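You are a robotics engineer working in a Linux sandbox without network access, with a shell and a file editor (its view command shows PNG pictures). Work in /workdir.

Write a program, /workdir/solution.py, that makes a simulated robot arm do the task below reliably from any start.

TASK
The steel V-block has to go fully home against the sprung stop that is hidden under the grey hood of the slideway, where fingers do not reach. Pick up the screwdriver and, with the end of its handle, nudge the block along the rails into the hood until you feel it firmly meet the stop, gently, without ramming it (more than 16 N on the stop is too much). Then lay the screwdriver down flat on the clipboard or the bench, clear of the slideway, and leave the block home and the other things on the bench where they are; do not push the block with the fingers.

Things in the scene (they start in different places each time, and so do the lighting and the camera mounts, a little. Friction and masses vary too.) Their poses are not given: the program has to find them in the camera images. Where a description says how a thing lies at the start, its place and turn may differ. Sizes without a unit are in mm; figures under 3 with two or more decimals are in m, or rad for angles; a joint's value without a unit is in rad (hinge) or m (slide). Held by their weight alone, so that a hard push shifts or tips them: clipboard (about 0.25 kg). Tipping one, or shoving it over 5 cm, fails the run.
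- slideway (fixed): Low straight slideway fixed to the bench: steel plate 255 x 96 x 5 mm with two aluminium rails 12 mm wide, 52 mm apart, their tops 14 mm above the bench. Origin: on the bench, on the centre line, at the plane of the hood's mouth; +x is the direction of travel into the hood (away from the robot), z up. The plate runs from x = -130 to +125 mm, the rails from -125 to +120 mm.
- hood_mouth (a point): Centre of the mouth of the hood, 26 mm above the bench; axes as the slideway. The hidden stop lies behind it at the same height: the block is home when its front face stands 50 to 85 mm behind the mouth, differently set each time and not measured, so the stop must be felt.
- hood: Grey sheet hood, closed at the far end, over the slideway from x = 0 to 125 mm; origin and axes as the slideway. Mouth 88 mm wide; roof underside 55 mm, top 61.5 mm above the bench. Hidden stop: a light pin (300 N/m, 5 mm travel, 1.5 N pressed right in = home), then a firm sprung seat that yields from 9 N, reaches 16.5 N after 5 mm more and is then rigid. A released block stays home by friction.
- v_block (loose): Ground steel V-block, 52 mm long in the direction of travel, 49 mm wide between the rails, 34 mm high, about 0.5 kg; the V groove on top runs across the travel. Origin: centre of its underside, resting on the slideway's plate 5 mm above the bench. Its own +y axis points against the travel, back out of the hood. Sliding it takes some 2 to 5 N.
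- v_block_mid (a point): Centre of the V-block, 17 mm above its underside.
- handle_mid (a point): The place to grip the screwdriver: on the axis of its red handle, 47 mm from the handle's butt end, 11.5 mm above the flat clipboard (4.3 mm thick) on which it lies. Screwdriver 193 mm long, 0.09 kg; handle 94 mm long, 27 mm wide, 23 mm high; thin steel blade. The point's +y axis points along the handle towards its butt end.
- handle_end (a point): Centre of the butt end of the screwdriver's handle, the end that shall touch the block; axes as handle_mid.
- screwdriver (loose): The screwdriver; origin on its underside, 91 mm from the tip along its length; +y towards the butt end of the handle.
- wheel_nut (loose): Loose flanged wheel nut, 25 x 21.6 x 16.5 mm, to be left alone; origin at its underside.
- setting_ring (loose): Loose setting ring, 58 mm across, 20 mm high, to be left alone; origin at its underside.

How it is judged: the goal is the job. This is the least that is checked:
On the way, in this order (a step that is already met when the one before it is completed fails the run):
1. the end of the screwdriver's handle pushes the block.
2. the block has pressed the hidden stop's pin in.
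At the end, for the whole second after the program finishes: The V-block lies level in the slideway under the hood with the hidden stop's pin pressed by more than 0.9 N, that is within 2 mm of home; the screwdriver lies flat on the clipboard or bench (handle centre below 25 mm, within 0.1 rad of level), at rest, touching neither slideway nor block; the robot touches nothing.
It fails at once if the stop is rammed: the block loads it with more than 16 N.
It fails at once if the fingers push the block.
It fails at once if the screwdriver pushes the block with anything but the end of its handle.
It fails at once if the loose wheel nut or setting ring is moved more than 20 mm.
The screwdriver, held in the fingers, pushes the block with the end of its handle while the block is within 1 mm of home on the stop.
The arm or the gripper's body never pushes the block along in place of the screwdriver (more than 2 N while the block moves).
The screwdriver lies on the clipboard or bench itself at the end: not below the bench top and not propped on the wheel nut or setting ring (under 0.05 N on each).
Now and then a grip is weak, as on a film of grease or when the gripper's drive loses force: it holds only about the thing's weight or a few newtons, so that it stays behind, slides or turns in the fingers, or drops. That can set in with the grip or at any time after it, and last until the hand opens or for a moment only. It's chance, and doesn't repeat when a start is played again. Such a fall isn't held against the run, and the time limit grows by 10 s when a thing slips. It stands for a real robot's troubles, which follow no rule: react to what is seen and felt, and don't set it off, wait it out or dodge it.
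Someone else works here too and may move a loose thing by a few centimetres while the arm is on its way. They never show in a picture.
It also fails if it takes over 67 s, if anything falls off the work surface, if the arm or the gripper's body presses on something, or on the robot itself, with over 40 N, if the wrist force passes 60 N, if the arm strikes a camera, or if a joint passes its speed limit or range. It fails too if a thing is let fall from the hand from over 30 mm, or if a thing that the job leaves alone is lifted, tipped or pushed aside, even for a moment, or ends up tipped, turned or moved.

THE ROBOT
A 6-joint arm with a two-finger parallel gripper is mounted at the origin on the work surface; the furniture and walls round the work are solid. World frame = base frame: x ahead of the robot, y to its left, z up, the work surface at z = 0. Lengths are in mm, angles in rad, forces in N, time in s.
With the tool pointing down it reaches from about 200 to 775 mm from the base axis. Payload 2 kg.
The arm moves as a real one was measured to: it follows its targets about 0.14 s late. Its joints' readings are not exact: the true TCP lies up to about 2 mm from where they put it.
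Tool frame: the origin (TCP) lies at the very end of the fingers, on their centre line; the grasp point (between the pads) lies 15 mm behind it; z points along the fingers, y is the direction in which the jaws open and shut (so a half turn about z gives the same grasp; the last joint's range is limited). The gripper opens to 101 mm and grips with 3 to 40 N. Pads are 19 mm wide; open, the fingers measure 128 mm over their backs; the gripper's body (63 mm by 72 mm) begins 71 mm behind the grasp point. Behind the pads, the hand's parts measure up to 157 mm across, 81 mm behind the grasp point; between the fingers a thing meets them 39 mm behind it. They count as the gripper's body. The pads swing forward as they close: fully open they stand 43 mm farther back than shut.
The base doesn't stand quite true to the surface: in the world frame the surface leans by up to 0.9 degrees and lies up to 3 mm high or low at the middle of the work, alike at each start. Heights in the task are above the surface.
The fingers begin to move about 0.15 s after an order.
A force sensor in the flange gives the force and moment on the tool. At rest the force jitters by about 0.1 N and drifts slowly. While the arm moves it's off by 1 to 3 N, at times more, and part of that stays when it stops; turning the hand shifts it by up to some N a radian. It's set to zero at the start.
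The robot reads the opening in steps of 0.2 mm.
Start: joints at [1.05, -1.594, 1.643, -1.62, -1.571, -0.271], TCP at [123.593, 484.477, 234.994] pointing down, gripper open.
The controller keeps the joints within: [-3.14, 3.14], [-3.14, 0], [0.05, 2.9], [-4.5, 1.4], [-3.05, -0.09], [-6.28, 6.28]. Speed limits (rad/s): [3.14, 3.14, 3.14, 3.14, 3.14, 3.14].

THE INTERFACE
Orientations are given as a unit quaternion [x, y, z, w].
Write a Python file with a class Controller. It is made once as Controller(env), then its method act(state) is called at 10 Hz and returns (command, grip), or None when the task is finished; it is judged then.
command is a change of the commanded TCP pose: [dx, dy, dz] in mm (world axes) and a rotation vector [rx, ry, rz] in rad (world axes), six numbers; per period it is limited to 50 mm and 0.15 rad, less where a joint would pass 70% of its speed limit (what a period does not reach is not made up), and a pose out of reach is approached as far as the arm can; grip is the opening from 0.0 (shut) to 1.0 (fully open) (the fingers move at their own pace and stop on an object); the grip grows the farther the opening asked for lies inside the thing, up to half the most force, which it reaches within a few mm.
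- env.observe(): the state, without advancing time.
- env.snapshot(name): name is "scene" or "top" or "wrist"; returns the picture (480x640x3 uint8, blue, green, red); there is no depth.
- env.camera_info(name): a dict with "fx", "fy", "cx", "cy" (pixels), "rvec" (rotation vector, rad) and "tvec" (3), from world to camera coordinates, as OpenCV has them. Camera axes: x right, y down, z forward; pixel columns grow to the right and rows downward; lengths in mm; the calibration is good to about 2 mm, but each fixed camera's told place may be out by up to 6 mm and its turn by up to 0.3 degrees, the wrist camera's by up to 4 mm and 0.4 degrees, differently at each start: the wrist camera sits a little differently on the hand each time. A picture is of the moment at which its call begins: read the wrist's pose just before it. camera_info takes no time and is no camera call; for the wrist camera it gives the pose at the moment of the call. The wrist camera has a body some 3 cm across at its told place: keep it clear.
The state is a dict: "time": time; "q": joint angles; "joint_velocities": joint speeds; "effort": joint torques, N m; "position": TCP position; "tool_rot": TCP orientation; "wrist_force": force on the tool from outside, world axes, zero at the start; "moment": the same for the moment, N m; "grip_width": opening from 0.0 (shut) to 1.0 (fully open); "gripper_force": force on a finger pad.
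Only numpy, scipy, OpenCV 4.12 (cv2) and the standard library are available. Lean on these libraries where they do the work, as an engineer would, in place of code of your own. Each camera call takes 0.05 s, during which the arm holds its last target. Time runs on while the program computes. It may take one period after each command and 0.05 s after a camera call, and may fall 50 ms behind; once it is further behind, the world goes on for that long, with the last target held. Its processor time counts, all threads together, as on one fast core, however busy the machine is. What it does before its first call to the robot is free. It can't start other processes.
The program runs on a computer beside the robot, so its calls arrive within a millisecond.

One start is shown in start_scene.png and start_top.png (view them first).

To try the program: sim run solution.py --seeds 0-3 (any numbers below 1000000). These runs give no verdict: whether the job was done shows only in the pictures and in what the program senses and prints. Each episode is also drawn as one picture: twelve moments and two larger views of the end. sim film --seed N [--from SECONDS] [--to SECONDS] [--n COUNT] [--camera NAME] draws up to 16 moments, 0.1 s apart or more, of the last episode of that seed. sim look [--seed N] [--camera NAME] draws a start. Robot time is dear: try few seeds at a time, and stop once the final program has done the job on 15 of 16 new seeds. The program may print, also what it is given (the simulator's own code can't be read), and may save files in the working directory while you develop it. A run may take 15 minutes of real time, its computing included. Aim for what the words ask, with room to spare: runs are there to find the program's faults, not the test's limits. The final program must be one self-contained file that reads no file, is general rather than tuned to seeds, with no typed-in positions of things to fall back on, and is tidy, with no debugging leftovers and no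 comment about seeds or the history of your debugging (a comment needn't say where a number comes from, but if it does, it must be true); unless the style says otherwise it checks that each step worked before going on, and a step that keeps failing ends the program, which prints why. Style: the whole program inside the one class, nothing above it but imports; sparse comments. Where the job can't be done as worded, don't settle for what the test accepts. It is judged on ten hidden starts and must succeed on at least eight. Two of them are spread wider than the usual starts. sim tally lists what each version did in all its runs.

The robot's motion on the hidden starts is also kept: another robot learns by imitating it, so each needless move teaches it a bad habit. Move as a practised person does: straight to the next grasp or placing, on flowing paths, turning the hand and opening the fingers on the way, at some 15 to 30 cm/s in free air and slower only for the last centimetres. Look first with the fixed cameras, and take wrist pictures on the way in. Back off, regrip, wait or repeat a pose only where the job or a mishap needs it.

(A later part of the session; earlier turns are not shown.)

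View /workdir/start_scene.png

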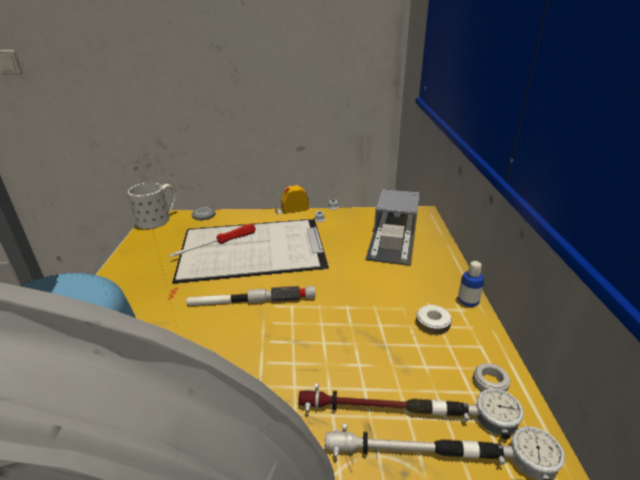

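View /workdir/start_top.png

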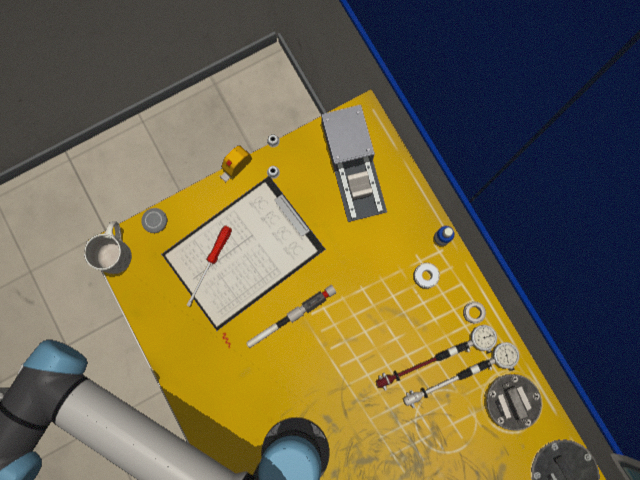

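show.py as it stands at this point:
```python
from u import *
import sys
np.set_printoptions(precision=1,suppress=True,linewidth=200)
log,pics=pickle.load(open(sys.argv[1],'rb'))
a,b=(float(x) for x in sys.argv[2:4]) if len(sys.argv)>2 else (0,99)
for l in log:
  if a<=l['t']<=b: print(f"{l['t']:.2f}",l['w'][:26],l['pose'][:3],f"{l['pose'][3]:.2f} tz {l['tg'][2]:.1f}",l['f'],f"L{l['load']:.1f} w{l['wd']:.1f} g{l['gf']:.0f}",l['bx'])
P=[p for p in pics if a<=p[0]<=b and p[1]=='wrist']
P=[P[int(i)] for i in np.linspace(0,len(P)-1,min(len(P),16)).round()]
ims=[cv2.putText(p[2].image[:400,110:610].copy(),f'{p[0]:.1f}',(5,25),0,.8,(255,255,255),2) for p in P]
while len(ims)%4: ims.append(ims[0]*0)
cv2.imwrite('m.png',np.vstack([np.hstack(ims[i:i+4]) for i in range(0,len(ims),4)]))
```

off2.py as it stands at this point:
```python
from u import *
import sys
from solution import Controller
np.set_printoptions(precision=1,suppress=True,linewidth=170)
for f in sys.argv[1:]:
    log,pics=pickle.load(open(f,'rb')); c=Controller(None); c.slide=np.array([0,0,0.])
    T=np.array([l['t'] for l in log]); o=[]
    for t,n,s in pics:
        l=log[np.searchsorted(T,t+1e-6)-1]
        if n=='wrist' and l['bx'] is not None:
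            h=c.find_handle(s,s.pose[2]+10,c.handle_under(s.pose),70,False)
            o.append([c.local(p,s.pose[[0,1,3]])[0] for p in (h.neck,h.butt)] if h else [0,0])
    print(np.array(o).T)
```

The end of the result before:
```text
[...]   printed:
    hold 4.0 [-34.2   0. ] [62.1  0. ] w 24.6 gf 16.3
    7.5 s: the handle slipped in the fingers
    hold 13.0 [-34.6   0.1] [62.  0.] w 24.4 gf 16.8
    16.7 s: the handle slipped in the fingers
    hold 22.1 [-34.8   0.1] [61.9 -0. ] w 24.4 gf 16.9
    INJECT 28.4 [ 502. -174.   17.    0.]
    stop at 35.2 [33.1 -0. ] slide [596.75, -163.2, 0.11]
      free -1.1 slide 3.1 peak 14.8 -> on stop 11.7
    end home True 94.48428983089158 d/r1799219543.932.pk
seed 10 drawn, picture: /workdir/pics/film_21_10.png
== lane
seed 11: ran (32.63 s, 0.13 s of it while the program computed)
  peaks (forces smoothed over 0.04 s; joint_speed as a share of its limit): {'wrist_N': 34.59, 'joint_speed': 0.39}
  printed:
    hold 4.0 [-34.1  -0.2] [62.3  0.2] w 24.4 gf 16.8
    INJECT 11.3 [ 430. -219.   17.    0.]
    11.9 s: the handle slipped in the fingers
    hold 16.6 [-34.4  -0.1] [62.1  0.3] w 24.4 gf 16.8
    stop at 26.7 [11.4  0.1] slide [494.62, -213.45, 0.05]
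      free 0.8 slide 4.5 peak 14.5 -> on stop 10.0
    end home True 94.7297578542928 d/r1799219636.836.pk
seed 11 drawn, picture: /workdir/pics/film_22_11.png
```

View /workdir/pics/part_0_3.png

```bash
cd /workdir; python3 show.py d/r1799219543.932.pk 6 18 > o.txt; cut -c1-130 o.txt; python3 show.py d/r1799219543.932.pk 3.5 18 >/dev/null; cp m.png m1.png; python3 show.py d/r1799219543.932.pk 28.3 29 >o.txt; cat o.txt;  python3 show.py d/r1799219636.836.pk 11 19 > o.txt; cut -c1-130 o.txt; python3 off2.py d/r1799219543.932.pk
```

View /workdir/m1.png

View /workdir/m.png

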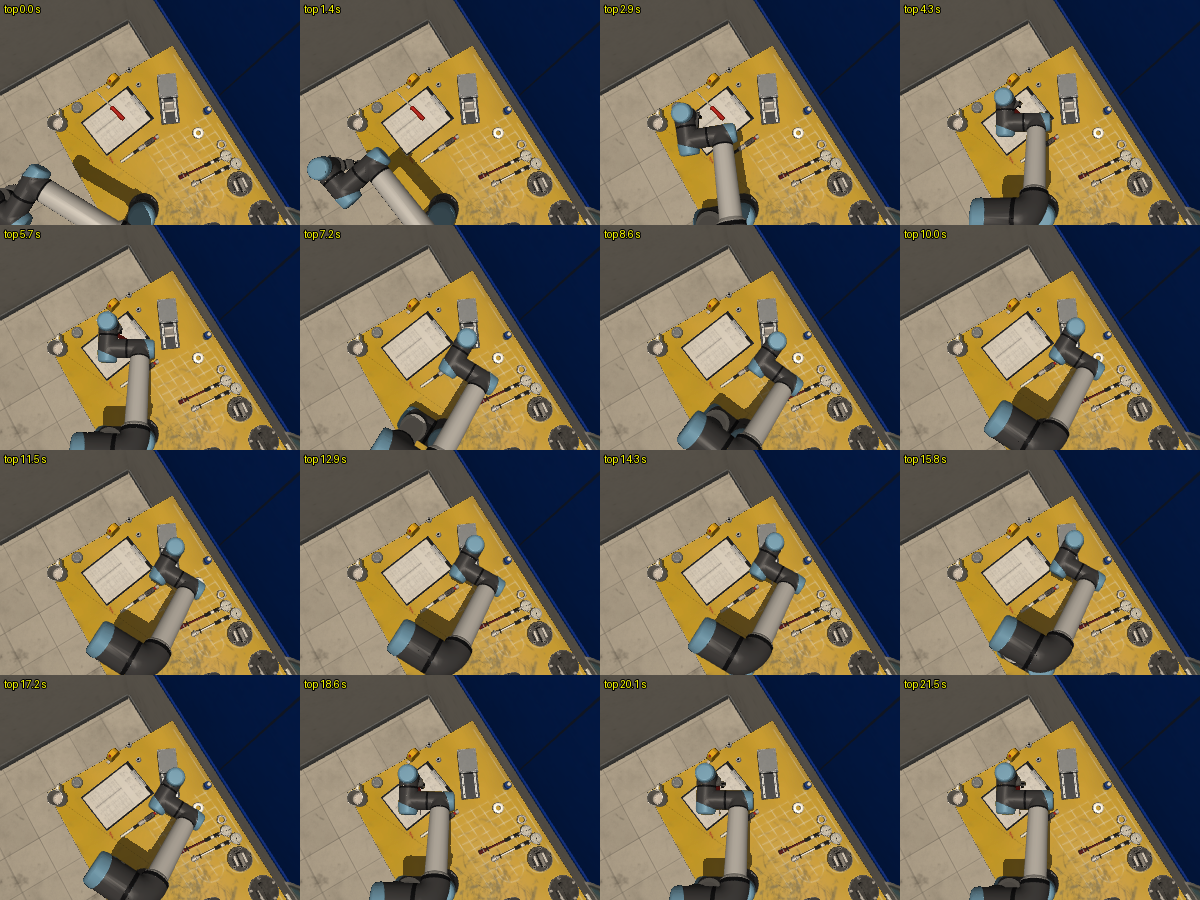

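```text
6.05 bring_to_block [ 427.5 -130.8   68.2] -0.07 tz 67.8 [ 0.9  2.3 -0.5] L-1.2 w24.4 g18 [-102.8   36.4]
6.15 bring_to_block/run [ 429.1 -160.2   68. ] 0.05 tz 64.5 [-0.3 -0.6 -1.8] L0.4 w24.4 g18 [-104.3   17.2]
6.30 bring_to_block/run [ 429.6 -170.3   67.4] 0.09 tz 57.4 [ 0.8  0.7 -1.2] L-0.8 w24.4 g18 [-104.9    9.6]
6.40 bring_to_block/run [ 430.3 -176.3   64.8] 0.11 tz 47.6 [ 0.8  1.5 -0.3] L-0.9 w24.4 g18 [-104.9    4.9]
6.50 bring_to_block/run [ 431.1 -179.7   58.9] 0.11 tz 37.6 [0.6 1.  0.1] L-0.7 w24.4 g18 [-104.4    1.8]
6.60 bring_to_block/run [ 431.6 -181.1   50.4] 0.12 tz 27.8 [1.  1.  0.4] L-1.1 w24.4 g18 [-104.1    0.4]
6.70 push_home/push_home/push_u [ 431.8 -181.4   40.8] 0.12 tz 20.6 [ 1.8  0.6 -0.2] L-1.9 w24.4 g18 [-104.     0.1]
6.80 push_home/push_home/push_u [ 432.  -181.4   31.4] 0.12 tz 17.4 [ 1.7  1.  -1. ] L-1.8 w24.4 g18 [-103.8    0.1]
6.90 push_home/push_home/push_u [ 433.5 -181.2   23.8] 0.12 tz 17.0 [ 0.2  1.  -0.7] L-0.3 w24.4 g18 [-102.2    0.1]
7.00 push_home/push_home/push_u [ 438.7 -180.6   18.2] 0.12 tz 17.0 [ 1.   1.5 -0.9] L-1.2 w24.4 g18 [-97.    0.1]
7.15 push_home/push_home/push_u [ 442.1 -180.2   17.3] 0.12 tz 17.0 [ 1.2  1.2 -1.5] L-1.3 w24.4 g18 [-93.6   0.1]
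7.25 push_home/push_home/push_u [ 448.5 -179.5   17. ] 0.12 tz 17.0 [ 0.5  0.4 -0.7] L-0.5 w24.4 g18 [-87.2   0. ]
7.40 push_home/push_home/push_u [ 451.7 -179.1   16.9] 0.12 tz 17.0 [-3.7  1.2 -0.1] L3.6 w24.4 g18 [-83.9   0. ]
7.50 recover/lay_down/back_out [ 458.1 -178.4   16.8] 0.12 tz 17.0 [-3.2  0.3 -0.3] L3.1 w24.4 g18 [-77.5   0. ]
7.65 recover/lay_down/back_out [ 460.9 -178.1   16.8] 0.12 tz 17.0 [-2.7  0.8 -0.5] L2.6 w24.4 g18 [-74.7   0. ]
7.75 recover/lay_down/back_out [ 461.1 -178.1   16.8] 0.12 tz 17.0 [ 1.6  0.7 -0.9] L-1.6 w24.4 g18 [-74.5  -0. ]
7.85 recover/lay_down/back_out [ 458.  -178.4   16.9] 0.12 tz 17.0 [ 1.7  1.1 -1. ] L-1.8 w24.4 g18 [-77.6   0. ]
7.95 recover/lay_down/run_withi [ 451.2 -179.2   16.9] 0.12 tz 17.5 [ 1.3  0.9 -0.8] L-1.4 w24.4 g18 [-84.5   0. ]
8.05 recover/lay_down/run_withi [ 442.4 -180.3   17. ] 0.12 tz 21.4 [ 1.3  0.8 -0.7] L-1.4 w24.4 g18 [-93.3   0. ]
8.15 recover/lay_down/run_withi [ 434.2 -181.1   17.7] 0.12 tz 29.1 [ 1.3  2.5 -1.1] L-1.6 w24.4 g18 [-101.6    0.1]
8.25 recover/lay_down/run_withi [ 429.  -180.8   20.9] 0.12 tz 37.9 [ 0.1  0.8 -1. ] L-0.2 w24.4 g18 [-106.7    1. ]
8.35 recover/lay_down/run_withi [ 427.7 -176.6   27.1] 0.12 tz 45.6 [ 0.4 -0.3 -1. ] L-0.3 w24.4 g18 [-107.5    5.3]
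8.45 recover/lay_down/run_withi [ 429.1 -166.5   34.9] 0.11 tz 49.5 [ 0.6 -0.  -2.1] L-0.6 w24.4 g18 [-105.    15.2]
8.55 recover/lay_down/run_withi [ 432.2 -149.6   42.4] 0.11 tz 50.0 [ 1.1 -0.1 -1.1] L-1.1 w24.4 g18 [-99.9  31.6]
8.65 recover/lay_down/run_withi [ 436.3 -127.8   47.3] 0.12 tz 50.0 [0.2 0.3 0.7] L-0.2 w24.4 g18 [-93.3  52.8]
8.75 recover/lay_down/run_withi [ 440.6 -103.8   49.3] 0.12 tz 50.0 [ 0.  -0.  -1.7] L-0.0 w24.4 g18 [-86.2  76.1]
8.85 recover/lay_down/run_withi [445.  -79.3  49.8] 0.12 tz 50.0 [-0.2  1.3 -1.6] L0.0 w24.4 g18 [-79. 100.]
8.95 recover/lay_down/run_withi [449.5 -54.6  49.9] 0.12 tz 50.0 [-0.3  0.8 -1.8] L0.2 w24.4 g18 [-71.8 124. ]
9.05 recover/lay_down/run_withi [454.  -29.9  50. ] 0.12 tz 50.0 [ 0.6  1.3 -1.5] L-0.7 w24.4 g18 [-64.5 148. ]
9.15 recover/lay_down/run_withi [458.4  -5.2  50. ] 0.12 tz 50.0 [ 1.2  1.6 -0.4] L-1.4 w24.4 g18 [-57.2 172.1]
9.25 recover/lay_down/run_withi [462.9  19.5  50. ] 0.12 tz 50.0 [ 1.1  0.3 -0.5] L-1.1 w24.4 g18 [-49.9 196.1]
9.35 recover/lay_down/run_withi [467.3  44.2  50. ] 0.12 tz 50.0 [ 1.1 -0.1 -1.7] L-1.0 w24.4 g18 [-42.6 220.1]
9.45 recover/lay_down/run_withi [471.8  68.9  50. ] 0.12 tz 50.0 [ 0.9  0.3 -2. ] L-0.9 w24.4 g18 [-35.4 244.1]
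9.55 recover/lay_down/run [476.   92.7  50. ] 0.12 tz 50.0 [ 0.5  1.8 -1.1] L-0.7 w24.4 g18 [-28.4 267.3]
9.65 recover/lay_down/run [479.6 113.1  50. ] 0.12 tz 50.0 [ 0.8  2.3 -0.8] L-1.0 w24.4 g18 [-22.5 287.2]
9.75 recover/lay_down/run [482.  127.7  50. ] 0.12 tz 50.0 [ 1.2  1.2 -0.5] L-1.3 w24.4 g18 [-18.5 301.3]
9.85 recover/lay_down [483.3 135.5  50. ] 0.12 tz 44.0 [ 0.4  1.5 -0.6] L-0.5 w24.4 g18 [-16.2 309. ]
9.95 recover/lay_down [483.9 138.5  49.3] 0.12 tz 38.0 [ 0.9  1.  -0.1] L-1.1 w24.4 g18 [-15.3 311.9]
10.05 recover/lay_down [484.  139.3  45.3] 0.12 tz 32.0 [ 0.1  1.2 -0.9] L-0.2 w24.4 g18 [-15.1 312.7]
10.15 recover/lay_down [484.  139.5  39.8] 0.12 tz 26.4 [ 1.   0.6 -0.5] L-1.1 w24.4 g18 [-15.1 312.8]
10.25 recover/lay_down [484.  139.6  34. ] 0.12 tz 22.5 [ 0.7  0.2 -0.3] L-0.7 w24.4 g18 [-15.1 312.9]
10.35 recover/lay_down [484.  139.6  28.5] 0.12 tz 19.7 [ 0.8  1.2 -1. ] L-0.9 w24.4 g18 [-15.1 312.9]
10.45 recover/lay_down [484.  139.6  24.1] 0.12 tz 17.8 [ 1.3  0.5 -1.5] L-1.4 w24.4 g18 [-15.1 312.9]
10.55 recover/lay_down [484.  139.6  20.9] 0.12 tz 16.4 [ 0.9  1.  -0.8] L-1.0 w24.4 g18 [-15.1 312.9]
10.65 recover/lay_down [484.  139.6  18.6] 0.12 tz 15.5 [ 0.7  0.9 -0.6] L-0.8 w24.4 g18 [-15.2 312.9]
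10.75 recover/lay_down [484.  139.6  17. ] 0.12 tz 14.6 [1.  0.7 0.5] L-1.0 w24.4 g18 [-15.1 312.9]
10.85 recover/lay_down [484.  139.6  15.8] 0.12 tz 13.7 [0.9 0.8 0.2] L-1.0 w24.4 g18 [-15.1 312.9]
10.95 recover/lay_down [484.  139.6  14.9] 0.12 tz 12.8 [ 1.1  1.3 -0.2] L-1.3 w24.4 g18 [-15.1 312.9]
11.05 recover/lay_down [484.  139.6  14. ] 0.12 tz 11.9 [ 0.4  1.  -0.3] L-0.5 w24.4 g18 [-15.1 312.9]
11.15 recover/lay_down [484.  139.6  13.1] 0.12 tz 11.0 [ 1.1  1.1 -0.3] L-1.2 w24.4 g18 [-15.1 312.9]
11.25 recover/lay_down [484.  139.6  12.2] 0.12 tz 10.1 [ 0.6  1.1 -0.8] L-0.7 w24.4 g18 [-15.1 312.9]
11.35 recover/lay_down [484.  139.6  11.2] 0.12 tz 9.2 [ 0.9  1.  -0.4] L-1.0 w24.4 g18 [-15.1 312.9]
11.45 recover/lay_down [484.  139.6  10.3] 0.12 tz 8.3 [ 1.2  1.1 -0.9] L-1.3 w24.4 g18 [-15.1 312.9]
11.55 recover/lay_down [484.  139.6   9.5] 0.12 tz 7.4 [ 1.3  1.4 -0.5] L-1.4 w24.4 g18 [-15.1 312.9]
11.65 recover/lay_down [484.  139.6   8.5] 0.12 tz 6.5 [ 1.   1.1 -0.2] L-1.1 w24.4 g18 [-15.1 312.9]
11.75 recover/lay_down [484.  139.6   7.7] 0.12 tz 5.6 [ 0.8  1.2 -0.4] L-1.0 w24.4 g18 [-15.1 312.9]
11.85 recover/lay_down/let_go [484.  139.6   6.8] 0.12 tz 5.6 [1.1 0.8 1. ] L-1.2 w24.4 g18 None
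11.95 recover/lay_down/let_go [484.2 139.6   6.4] 0.12 tz 5.6 [-6.4  0.6 16.8] L6.3 w24.4 g20 None
12.05 recover/lay_down/let_go [484.1 139.6   6. ] 0.12 tz 5.6 [1.1 1.4 0.2] L-1.3 w29.5 g0 None
12.15 recover/lay_down/let_go [484.1 139.6   5.7] 0.12 tz 5.6 [1.2 1.4 0.8] L-1.4 w42.2 g0 None
12.25 pick_up/run [484.1 139.6   5.6] 0.12 tz 5.6 [1.3 1.2 0.5] L-1.4 w48.5 g0 None
12.45 pick_up/run [484.  139.6   5.6] 0.12 tz 5.8 [1.  1.1 0.8] L-1.1 w48.5 g0 None
12.55 pick_up/close_fingers [483.8 139.5   5.7] 0.12 tz 5.8 [1.1 1.1 0.4] L-1.2 w48.5 g0 None
12.65 pick_up/close_fingers [483.  139.4   5.7] 0.12 tz 5.8 [ 1.3  1.2 -0. ] L-1.4 w48.5 g0 None
12.75 pick_up/close_fingers [482.6 139.3   5.8] 0.12 tz 5.8 [1.4 1.1 0.6] L-1.5 w43.4 g0 None
12.85 pick_up/close_fingers [482.4 139.3   5.8] 0.12 tz 5.8 [1.6 0.9 0.6] L-1.7 w30.7 g0 None
12.95 bring_to_block [482.4 139.2   6. ] 0.12 tz 6.4 [-1.1  0.5  6.2] L1.0 w24.4 g17 [-16.8 312.9]
13.10 bring_to_block [482.4 139.3   6.1] 0.12 tz 11.4 [0.1 0.6 3.6] L-0.2 w24.4 g17 [-16.8 312.9]
13.20 bring_to_block [482.2 139.3   6.8] 0.12 tz 21.7 [ 0.9  1.1 -0.6] L-1.0 w24.4 g18 [-17. 313.]
13.30 bring_to_block [482.1 139.3  10.7] 0.12 tz 34.1 [ 1.1  1.  -1.9] L-1.2 w24.4 g18 [-17.1 313. ]
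13.40 bring_to_block [482.2 139.2  19. ] 0.12 tz 44.4 [ 0.4  1.6 -1.8] L-0.6 w24.4 g18 [-17.1 312.9]
13.50 bring_to_block/run_within [482.1 136.8  35.3] 0.12 tz 49.4 [ 1.2  0.9 -0.2] L-1.3 w24.4 g18 [-17.5 310.6]
13.65 bring_to_block/run_within [481.6 133.1  42.6] 0.12 tz 50.0 [ 1.   1.7 -1.3] L-1.2 w24.4 g18 [-18.4 306.9]
13.75 bring_to_block/run_within [480.1 123.4  47.1] 0.12 tz 50.0 [ 1.3  3.2 -0.8] L-1.7 w24.4 g18 [-21.  297.4]
13.85 bring_to_block/run_within [477.7 106.6  49.2] 0.12 tz 50.0 [ 1.6  1.5 -1.6] L-1.8 w24.4 g18 [-25.3 281. ]
13.95 bring_to_block/run_within [474.5  84.8  49.8] 0.12 tz 50.0 [ 0.2  2.5 -1.6] L-0.5 w24.4 g18 [-30.9 259.8]
14.05 bring_to_block/run_within [471.  61.  50.] 0.12 tz 50.0 [ 0.1  1.7 -1.8] L-0.2 w24.4 g18 [-37.2 236.5]
14.15 bring_to_block/run_within [467.3  36.5  50. ] 0.12 tz 50.0 [ 0.8  1.4 -1.3] L-1.0 w24.4 g18 [-43.7 212.6]
14.25 bring_to_block/run_within [463.6  11.9  50. ] 0.12 tz 50.0 [ 1.8  1.4 -1.6] L-2.0 w24.4 g18 [-50.2 188.6]
14.35 bring_to_block/run_within [459.9 -12.7  50. ] 0.12 tz 50.0 [ 0.7  2.  -0.7] L-0.9 w24.4 g18 [-56.7 164.5]
14.45 bring_to_block/run_within [454.4 -49.4  50. ] 0.12 tz 50.0 [ 0.8 -0.1 -1.4] L-0.8 w24.4 g18 [-66.2 129. ]
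14.60 bring_to_block/run_within [451.5 -67.5  50. ] 0.12 tz 50.0 [ 1.9  2.1 -2. ] L-2.1 w24.4 g18 [-71.2 111.4]
14.70 bring_to_block/run_within [448.7 -87.9  50. ] 0.12 tz 50.0 [ 0.8  2.2 -1.8] L-1.1 w24.4 g18 [-76.3  91.4]
14.80 bring_to_block/run_within [ 446.1 -111.3   50. ] 0.12 tz 50.0 [ 0.7  1.6 -2.9] L-0.8 w24.4 g18 [-81.5  68.5]
14.90 bring_to_block [ 444.1 -134.6   50. ] 0.11 tz 49.5 [ 1.7  2.3 -1.6] L-2.0 w24.4 g18 [-86.1  45.5]
15.00 bring_to_block/run [ 442.  -162.7   49.8] 0.11 tz 45.8 [ 1.1  1.2 -0.8] L-1.3 w24.4 g18 [-91.9  17.3]
15.15 bring_to_block/run [ 441.3 -172.3   49.1] 0.11 tz 38.1 [ 1.7  0.9 -0.5] L-1.8 w24.4 g18 [-93.7   7.8]
15.25 bring_to_block/run [ 441.1 -177.6   46.2] 0.11 tz 28.9 [ 0.2  1.7 -0.4] L-0.4 w24.4 g18 [-94.6   2.6]
15.35 push_home/push_home/push_u [ 441.5 -179.6   39.9] 0.12 tz 21.2 [ 0.7  1.  -0.3] L-0.8 w24.4 g18 [-94.4   0.6]
15.45 push_home/push_home/push_u [ 442.1 -180.1   31.9] 0.12 tz 17.5 [0.6 1.4 0.4] L-0.8 w24.4 g18 [-93.8   0.2]
15.55 push_home/push_home/push_u [ 443.6 -180.    24.4] 0.12 tz 17.0 [ 1.1  1.  -1.2] L-1.2 w24.4 g18 [-92.3   0.1]
15.65 push_home/push_home/push_u [ 448.9 -179.4   18.3] 0.12 tz 17.0 [ 0.7  0.7 -0.7] L-0.8 w24.4 g18 [-87.    0.1]
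15.80 push_home/push_home/push_u [ 452.3 -179.    17.3] 0.12 tz 17.0 [ 0.9  1.  -1.3] L-1.0 w24.4 g18 [-83.6   0.1]
15.90 push_home/push_home/push_u [ 458.7 -178.3   17. ] 0.12 tz 17.0 [ 1.1  1.1 -0.8] L-1.2 w24.4 g18 [-77.1   0. ]
16.05 push_home/push_home/push_u [ 461.8 -177.9   16.8] 0.12 tz 17.0 [-2.7  0.7 -0.1] L2.6 w24.4 g18 [-74.    0.1]
16.15 push_home/push_home/push_u [ 468.2 -177.2   16.8] 0.12 tz 17.0 [-2.1  0.2 -0.4] L2.1 w24.4 g18 [-67.5   0. ]
16.30 push_home/push_home/push_u [ 471.7 -176.8   16.8] 0.12 tz 17.0 [-2.9  0.9 -0.7] L2.8 w24.4 g18 [-64.   0.]
16.40 push_home/push_home/push_u [ 478.2 -176.    16.8] 0.12 tz 17.0 [-1.8  1.  -0.4] L1.7 w24.2 g18 [-57.5   0. ]
16.55 push_home/push_home/push_u [ 481.7 -175.6   16.8] 0.12 tz 17.0 [-3.3  0.7  0.1] L3.2 w24.2 g21 [-54.   0.]
16.65 recover/lay_down/back_out [ 488.1 -174.9   16.8] 0.12 tz 17.0 [-2.9  1.6  0.2] L2.7 w24.2 g21 [-47.6   0. ]
16.80 recover/lay_down/back_out [ 490.9 -174.5   16.8] 0.12 tz 17.0 [-2.3  1.   0.4] L2.2 w24.2 g21 [-44.7   0. ]
16.90 recover/lay_down/back_out [ 491.1 -174.6   16.8] 0.12 tz 17.0 [ 0.9  0.8 -0.4] L-1.0 w24.2 g21 [-44.5  -0. ]
17.00 recover/lay_down/back_out [ 488.  -174.9   16.9] 0.12 tz 17.0 [ 1.8  1.  -1.5] L-1.9 w24.2 g21 [-47.6   0. ]
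17.10 recover/lay_down/run_withi [ 481.2 -175.7   16.9] 0.12 tz 17.5 [ 1.8  0.8 -0.5] L-1.9 w24.2 g21 [-54.5   0. ]
17.20 recover/lay_down/run_withi [ 472.4 -176.7   17. ] 0.12 tz 21.4 [ 1.4  1.7 -0.6] L-1.6 w24.2 g21 [-63.3   0. ]
17.30 recover/lay_down/run_withi [ 464.1 -177.5   17.7] 0.12 tz 29.1 [ 0.6  1.4 -1.9] L-0.8 w24.2 g21 [-71.7   0.1]
17.40 recover/lay_down/run_withi [ 458.8 -177.3   20.9] 0.12 tz 37.9 [ 1.3 -0.3 -0.9] L-1.3 w24.2 g21 [-76.8   1. ]
17.50 recover/lay_down/run_withi [ 457.1 -173.2   27.1] 0.12 tz 45.6 [ 1.   0.5 -1.8] L-1.0 w24.2 g21 [-78.1   5.3]
17.60 recover/lay_down/run_withi [ 457.5 -163.1   34.9] 0.12 tz 49.5 [ 0.8 -1.  -2.5] L-0.7 w24.2 g21 [-76.5  15.2]
17.70 recover/lay_down/run_withi [ 459.1 -146.4   42.4] 0.12 tz 50.0 [-0.6 -0.4 -0.7] L0.6 w24.2 g21 [-73.1  31.6]
17.80 recover/lay_down/run_withi [ 461.1 -124.8   47.3] 0.12 tz 50.0 [ 1.4  0.3 -0.5] L-1.4 w24.2 g21 [-68.5  52.9]
17.90 recover/lay_down/run_withi [ 463.2 -101.1   49.2] 0.12 tz 50.0 [ 1.6 -0.2 -0.8] L-1.6 w24.2 g21 [-63.7  76.2]
18.00 recover/lay_down/run_withi [465.4 -76.8  49.8] 0.12 tz 50.0 [ 1.6  0.7 -0.8] L-1.7 w24.2 g21 [-58.7 100. ]
28.35 push_home/push_home/push_u [ 501.8 -173.9   16.8] 0.11 tz 17.0 [-2.5  1.7 -0.9] L2.3 w24.4 g18 [-33.6   0. ]
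28.50 push_home/push_home/push_u [ 505.4 -173.5   16.8] 0.11 tz 17.0 [-2.4  0.7 -0.4] L2.3 w24.4 g18 [-30.   0.]
28.60 push_home/push_home/push_u [ 511.8 -172.8   16.8] 0.11 tz 17.0 [-2.6  0.9 -1.2] L2.4 w24.4 g18 [-23.6   0. ]
28.75 push_home/push_home/push_u [ 515.3 -172.4   16.8] 0.11 tz 17.0 [-3.8  0.1 -0.4] L3.7 w24.4 g17 [-20.   0.]
28.85 push_home/push_home/push_u [ 519.2 -171.9   16.8] 0.11 tz 17.0 [-2.7  0.1 -1.1] L2.6 w24.4 g17 [-16.1   0. ]
28.95 push_home/push_home/push_u [ 523.9 -171.4   16.8] 0.11 tz 17.0 [-2.4  0.6 -0.2] L2.3 w24.4 g17 [-11.3   0. ]
11.10 push_home/push_home/push_u [ 428.4 -219.5   16.8] 0.04 tz 17.0 [-4.9  0.5  0. ] L4.9 w24.4 g18 [-3.4  0. ]
11.20 push_home/push_home/push_u [ 429.1 -219.5   16.8] 0.04 tz 17.0 [-4.8  0.6 -0.3] L4.8 w24.4 g18 [-2.8  0. ]
11.30 push_home/push_home/push_u [ 429.8 -219.5   16.8] 0.04 tz 17.0 [-4.3  0.5 -0.1] L4.3 w24.4 g18 [-2.  0.]
11.40 push_home/push_home/push_u [ 431.  -219.4   16.8] 0.04 tz 17.0 [-4.6  0.5 -0.1] L4.6 w24.4 g18 [-0.8  0. ]
11.55 push_home/push_home/push_u [ 432.  -219.4   17. ] 0.04 tz 17.0 [-1.6  0.8  0.1] L1.6 w28.4 g0 [ 0.2 -0. ]
11.65 push_home/push_home/push_u [ 432.7 -219.4   17. ] 0.04 tz 17.0 [-1.2  0.7  0.3] L1.1 w28.4 g0 [ 0.8 -0. ]
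11.75 push_home/push_home/push_u [ 433.4 -219.4   17. ] 0.04 tz 17.0 [-1.4  0.6  0.2] L1.4 w28.4 g0 [ 1.6 -0. ]
11.85 recover/lay_down/back_out [ 434.6 -219.3   17. ] 0.04 tz 17.0 [-1.4  1.   0.3] L1.4 w28.4 g0 [ 2.8 -0. ]
12.00 recover/lay_down/back_out [ 435.  -219.4   17.1] 0.04 tz 17.0 [-3.9  3.   7.1] L3.8 w20.9 g16 [ 3.2 -0. ]
12.10 recover/lay_down/back_out [ 434.7 -219.4   17.2] 0.04 tz 17.0 [0.3 1.7 2.7] L-0.3 w20.7 g15 [ 2.9 -0.1]
12.20 recover/lay_down/run_withi [ 431.9 -219.6   17.2] 0.04 tz 17.5 [0.7 0.8 2. ] L-0.7 w20.7 g15 [ 0.1 -0.1]
12.30 recover/lay_down/run_withi [ 426.3 -219.8   17.2] 0.04 tz 21.4 [0.2 1.  0.6] L-0.3 w20.7 g15 [-5.5 -0.1]
12.40 recover/lay_down/run_withi [ 419.2 -219.8   17.8] 0.04 tz 29.1 [-0.1  0.7 -0.6] L0.1 w20.7 g15 [-12.7   0.1]
12.50 recover/lay_down/run_withi [ 412.8 -219.1   20.9] 0.04 tz 37.9 [-1.8 -0.  -1.3] L1.8 w20.7 g15 [-19.1   1.1]
12.60 recover/lay_down/run_withi [ 409.4 -214.8   27.1] 0.04 tz 45.6 [-1.6 -0.5 -0.7] L1.6 w20.7 g15 [-22.2   5.5]
12.70 recover/lay_down/run_withi [ 409.8 -204.5   35. ] 0.04 tz 49.5 [-1.2 -0.8 -1.2] L1.2 w20.7 g15 [-21.4  15.8]
12.80 recover/lay_down/run_withi [ 412.9 -187.3   42.4] 0.04 tz 50.0 [-1.6 -0.1 -1. ] L1.6 w20.7 g15 [-17.5  32.8]
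12.90 recover/lay_down/run_withi [ 417.4 -165.1   47.3] 0.04 tz 50.0 [-2.2 -0.2 -0.2] L2.2 w20.7 g15 [-12.2  54.8]
13.00 recover/lay_down/run_withi [ 422.2 -140.7   49.2] 0.04 tz 50.0 [-2.5  0.3  0.5] L2.4 w20.7 g15 [-6.4 79.1]
13.10 recover/lay_down/run_withi [ 427.2 -115.7   49.8] 0.04 tz 50.0 [-2.  -0.6  0.5] L2.0 w20.7 g15 [ -0.4 103.8]
13.20 recover/lay_down/run_withi [432.1 -90.5  49.9] 0.04 tz 50.0 [-1.6  0.3 -0.8] L1.6 w20.7 g15 [  5.6 128.8]
13.30 recover/lay_down/run_withi [437.  -65.4  49.9] 0.04 tz 50.0 [-1.5  0.1 -0.5] L1.5 w20.7 g15 [ 11.6 153.7]
13.40 recover/lay_down/run_withi [442.  -40.2  49.9] 0.04 tz 50.0 [-1.   1.3 -1. ] L0.9 w20.7 g15 [ 17.6 178.7]
13.50 recover/lay_down/run_withi [446.9 -15.   49.9] 0.04 tz 50.0 [-1.6 -0.3  0.9] L1.6 w20.7 g15 [ 23.6 203.6]
13.60 recover/lay_down/run_withi [451.9  10.2  50. ] 0.04 tz 50.0 [-2.9  0.4 -0.6] L2.9 w20.7 g15 [ 29.6 228.6]
13.70 recover/lay_down/run_withi [456.9  35.4  50. ] 0.04 tz 50.0 [-2.   0.6 -0.4] L2.0 w20.7 g15 [ 35.6 253.5]
13.80 recover/lay_down/run_withi [461.8  60.5  50. ] 0.04 tz 50.0 [-2.1  1.6  0.2] L2.0 w20.7 g15 [ 41.6 278.4]
13.90 recover/lay_down/run [466.6  84.7  50. ] 0.04 tz 50.0 [-0.2  1.3 -0.7] L0.2 w20.7 g15 [ 47.3 302.5]
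14.00 recover/lay_down/run [470.5 105.6  50. ] 0.04 tz 50.0 [-0.6  1.8 -0.2] L0.5 w20.7 g15 [ 52.1 323.1]
14.10 recover/lay_down/run [473.2 120.4  50. ] 0.04 tz 50.0 [-2.3  1.8 -0.2] L2.2 w20.7 g15 [ 55.4 337.8]
14.20 recover/lay_down [474.7 128.4  50. ] 0.04 tz 44.0 [-1.2  1.2 -0.3] L1.2 w20.7 g15 [ 57.2 345.8]
14.30 recover/lay_down [475.3 131.4  49.3] 0.04 tz 38.0 [-1.6  1.2 -0.2] L1.5 w20.7 g15 [ 58.  348.8]
14.40 recover/lay_down [475.4 132.2  45.3] 0.04 tz 32.0 [-1.5  0.6  0.4] L1.5 w20.7 g15 [ 58.1 349.6]
14.50 recover/lay_down [475.5 132.4  39.8] 0.04 tz 26.4 [-0.8  0.5  0.2] L0.8 w20.7 g15 [ 58.2 349.8]
14.60 recover/lay_down [475.4 132.5  34. ] 0.04 tz 22.5 [-0.8  1.4 -0.2] L0.7 w20.7 g15 [ 58.2 349.8]
14.70 recover/lay_down [475.4 132.5  28.4] 0.04 tz 19.7 [-1.3  1.7  0.8] L1.2 w20.7 g15 [ 58.1 349.8]
14.80 recover/lay_down [475.4 132.5  24.1] 0.04 tz 17.8 [-1.4  1.4  0. ] L1.3 w20.7 g15 [ 58.2 349.8]
14.90 recover/lay_down [475.4 132.5  20.9] 0.04 tz 16.4 [-1.3  1.9  0.3] L1.2 w20.7 g15 [ 58.1 349.8]
15.00 recover/lay_down [475.4 132.5  18.6] 0.04 tz 15.5 [-1.5  1.  -0.4] L1.4 w20.7 g15 [ 58.1 349.8]
15.10 recover/lay_down [475.4 132.5  17. ] 0.04 tz 14.6 [-1.2  1.5  0.2] L1.1 w20.7 g15 [ 58.1 349.8]
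15.20 recover/lay_down/let_go [475.5 132.5  16.1] 0.04 tz 14.6 [-9.5  0.6 18.4] L9.4 w20.7 g21 None
15.30 recover/lay_down/let_go [475.6 132.5  15.9] 0.04 tz 14.6 [-16.   -0.1  32.2] L16.0 w20.7 g26 None
15.40 recover/lay_down/let_go [475.7 132.5  15.4] 0.04 tz 14.6 [-1.2  1.   0.9] L1.2 w25.8 g0 None
15.50 recover/lay_down/let_go [475.5 132.5  14.7] 0.04 tz 14.6 [-1.6  1.2  1. ] L1.6 w38.5 g0 None
15.60 pick_up/run [475.5 132.5  14.6] 0.04 tz 14.4 [-1.3  1.2  1. ] L1.3 w48.5 g0 None
15.80 pick_up/run [475.5 132.5  14.6] 0.04 tz 12.9 [-1.3  1.4  1. ] L1.2 w48.5 g0 None
15.90 pick_up/run [475.4 132.5  14.3] 0.04 tz 10.2 [-1.3  0.7  0.9] L1.3 w48.5 g0 None
16.00 pick_up/run [475.  132.5  13.1] 0.04 tz 7.5 [-0.7  1.3  0.6] L0.7 w48.5 g0 None
16.10 pick_up/run [474.1 132.5  10.9] 0.04 tz 6.0 [-0.5  1.7  0.1] L0.4 w48.5 g0 None
16.20 pick_up/close_fingers [473.  132.5   8.5] 0.04 tz 5.8 [-1.   1.1  1. ] L1.0 w48.5 g0 None
16.30 pick_up/close_fingers [472.2 132.4   6.8] 0.04 tz 5.8 [-0.8  1.   0.5] L0.8 w48.5 g0 None
16.40 pick_up/close_fingers [471.8 132.4   6.1] 0.04 tz 5.8 [-0.6  1.1  0.2] L0.6 w43.4 g0 None
16.50 pick_up/close_fingers [471.7 132.4   5.8] 0.04 tz 5.8 [-0.7  0.9  0.5] L0.6 w30.7 g0 None
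16.60 bring_to_block [471.8 132.4   6. ] 0.04 tz 6.3 [-3.7  0.6  6.2] L3.7 w24.4 g17 [ 54.3 350.1]
16.75 bring_to_block [471.8 132.4   6. ] 0.04 tz 10.6 [-1.   0.7  0.9] L0.9 w24.4 g18 [ 54.3 350.1]
16.85 bring_to_block [471.6 132.4   6.6] 0.04 tz 20.2 [-1.1  1.6 -0.8] L1.0 w24.8 g12 [ 54.1 350.2]
16.95 bring_to_block [471.5 132.4  10.1] 0.04 tz 33.5 [-1.3  0.9 -2. ] L1.2 w24.2 g20 [ 54.  350.1]
17.05 bring_to_block [471.5 132.4  17.9] 0.04 tz 47.3 [-1.6  0.9 -1.5] L1.6 w24.2 g20 [ 54.  350.1]
17.15 bring_to_block/run_within [471.4 129.9  35.9] 0.04 tz 60.6 [-1.3  0.8 -0.6] L1.3 w24.2 g20 [ 53.8 347.7]
17.30 bring_to_block/run_within [470.8 126.1  45.7] 0.04 tz 70.2 [-1.3  1.7 -1.5] L1.2 w24.2 g20 [ 53.1 343.8]
17.40 bring_to_block/run_within [469.2 116.1  56.3] 0.04 tz 74.5 [-1.3  2.2 -0.3] L1.2 w24.2 g20 [ 51. 334.]
17.50 bring_to_block/run_within [466.7  99.   66.1] 0.04 tz 75.0 [-0.7  1.7  0.3] L0.7 w24.2 g20 [ 47.8 317. ]
17.60 bring_to_block/run_within [463.2  76.7  72. ] 0.04 tz 75.0 [ 0.1  2.3 -0.5] L-0.2 w24.2 g20 [ 43.4 294.9]
17.70 bring_to_block/run_within [459.2  52.4  74.2] 0.04 tz 75.0 [-1.2  0.7 -0.7] L1.1 w24.2 g20 [ 38.4 270.7]
17.80 bring_to_block/run_within [455.1  27.4  74.8] 0.04 tz 75.0 [-0.3  1.2  1.2] L0.2 w24.2 g20 [ 33.3 245.9]
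17.90 bring_to_block/run_within [451.    2.3  74.9] 0.04 tz 75.0 [-1.5  1.4  1.7] L1.5 w24.2 g20 [ 28.1 220.9]
18.00 bring_to_block/run_within [446.9 -22.9  75. ] 0.04 tz 75.0 [-1.4  0.5 -1.4] L1.4 w24.2 g20 [ 23. 196.]
18.10 bring_to_block/run_within [442.8 -48.   75. ] 0.04 tz 75.0 [-2.1  1.3 -0.7] L2.0 w24.2 g20 [ 17.8 171. ]
18.20 bring_to_block/run_within [436.6 -85.6  75. ] 0.04 tz 75.0 [-1.   1.  -1.4] L0.9 w24.2 g20 [ 12.6 133.1]
18.35 bring_to_block/run_within [ 433.4 -104.    74.9] 0.04 tz 75.0 [-0.9  2.1 -0.8] L0.8 w24.2 g20 [  8.5 114.8]
18.45 bring_to_block/run_within [ 429.8 -125.    74.9] 0.04 tz 75.0 [-1.9  1.9 -3.1] L1.9 w24.2 g20 [ 3.9 94.1]
18.55 bring_to_block/run_within [ 425.2 -149.    75. ] 0.05 tz 75.0 [-1.2  1.6 -0.5] L1.1 w24.2 g20 [-1.9 70.5]
18.65 bring_to_block [ 420.8 -172.9   75. ] 0.05 tz 74.6 [-1.6  1.3 -0.4] L1.5 w24.2 g20 [-7.4 46.9]
18.75 bring_to_block/run [ 415.7 -201.8   74.8] 0.05 tz 74.6 [-1.5 -0.1 -0.9] L1.5 w24.2 g20 [-13.8  18.3]
18.90 bring_to_block/run [ 413.8 -211.7   74.6] 0.05 tz 74.6 [-0.8  0.7  0.2] L0.8 w24.2 g20 [-16.2   8.5]
19.00 bring_to_block/run [ 412.  -217.2   74.6] 0.05 tz 74.6 [-1.2  1.  -0.8] L1.2 w24.2 g20 [-18.2   3.1]
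[[-34.2 -34.2 -34.6 -34.6 -34.5 -34.5 -35.7 -34.6 -34.6 -34.6 -34.3 -34.4 -34.4 -34.3 -35.  -35.5 -34.8 -34.7 -34.8 -34.5 -34.6 -34.7 -34.7 -34.7 -34.7 -34.7 -34.6
  -34.6 -34.6 -34.6 -34.6 -34.5 -34.5 -35.  -35.  -34.9 -35.  -35.  -35.  -35.  -35.1 -35.1 -35.1 -35.1 -35.2 -35.2 -35.2 -35.3 -34.7]
 [ 62.1  62.1  61.8  62.5  62.8  62.7  58.4  62.   62.   61.9  62.4  62.7  62.6  60.2  59.1  57.7  61.9  61.9  61.8  62.4  61.7  61.9  62.6  62.6  62.6  62.6  62.6
   62.6  62.6  62.6  60.   60.   60.   60.   60.   60.   58.1  54.2  50.1  46.2  42.2  38.1  34.   30.   26.1  22.1  18.2  15.   61.9]]
```

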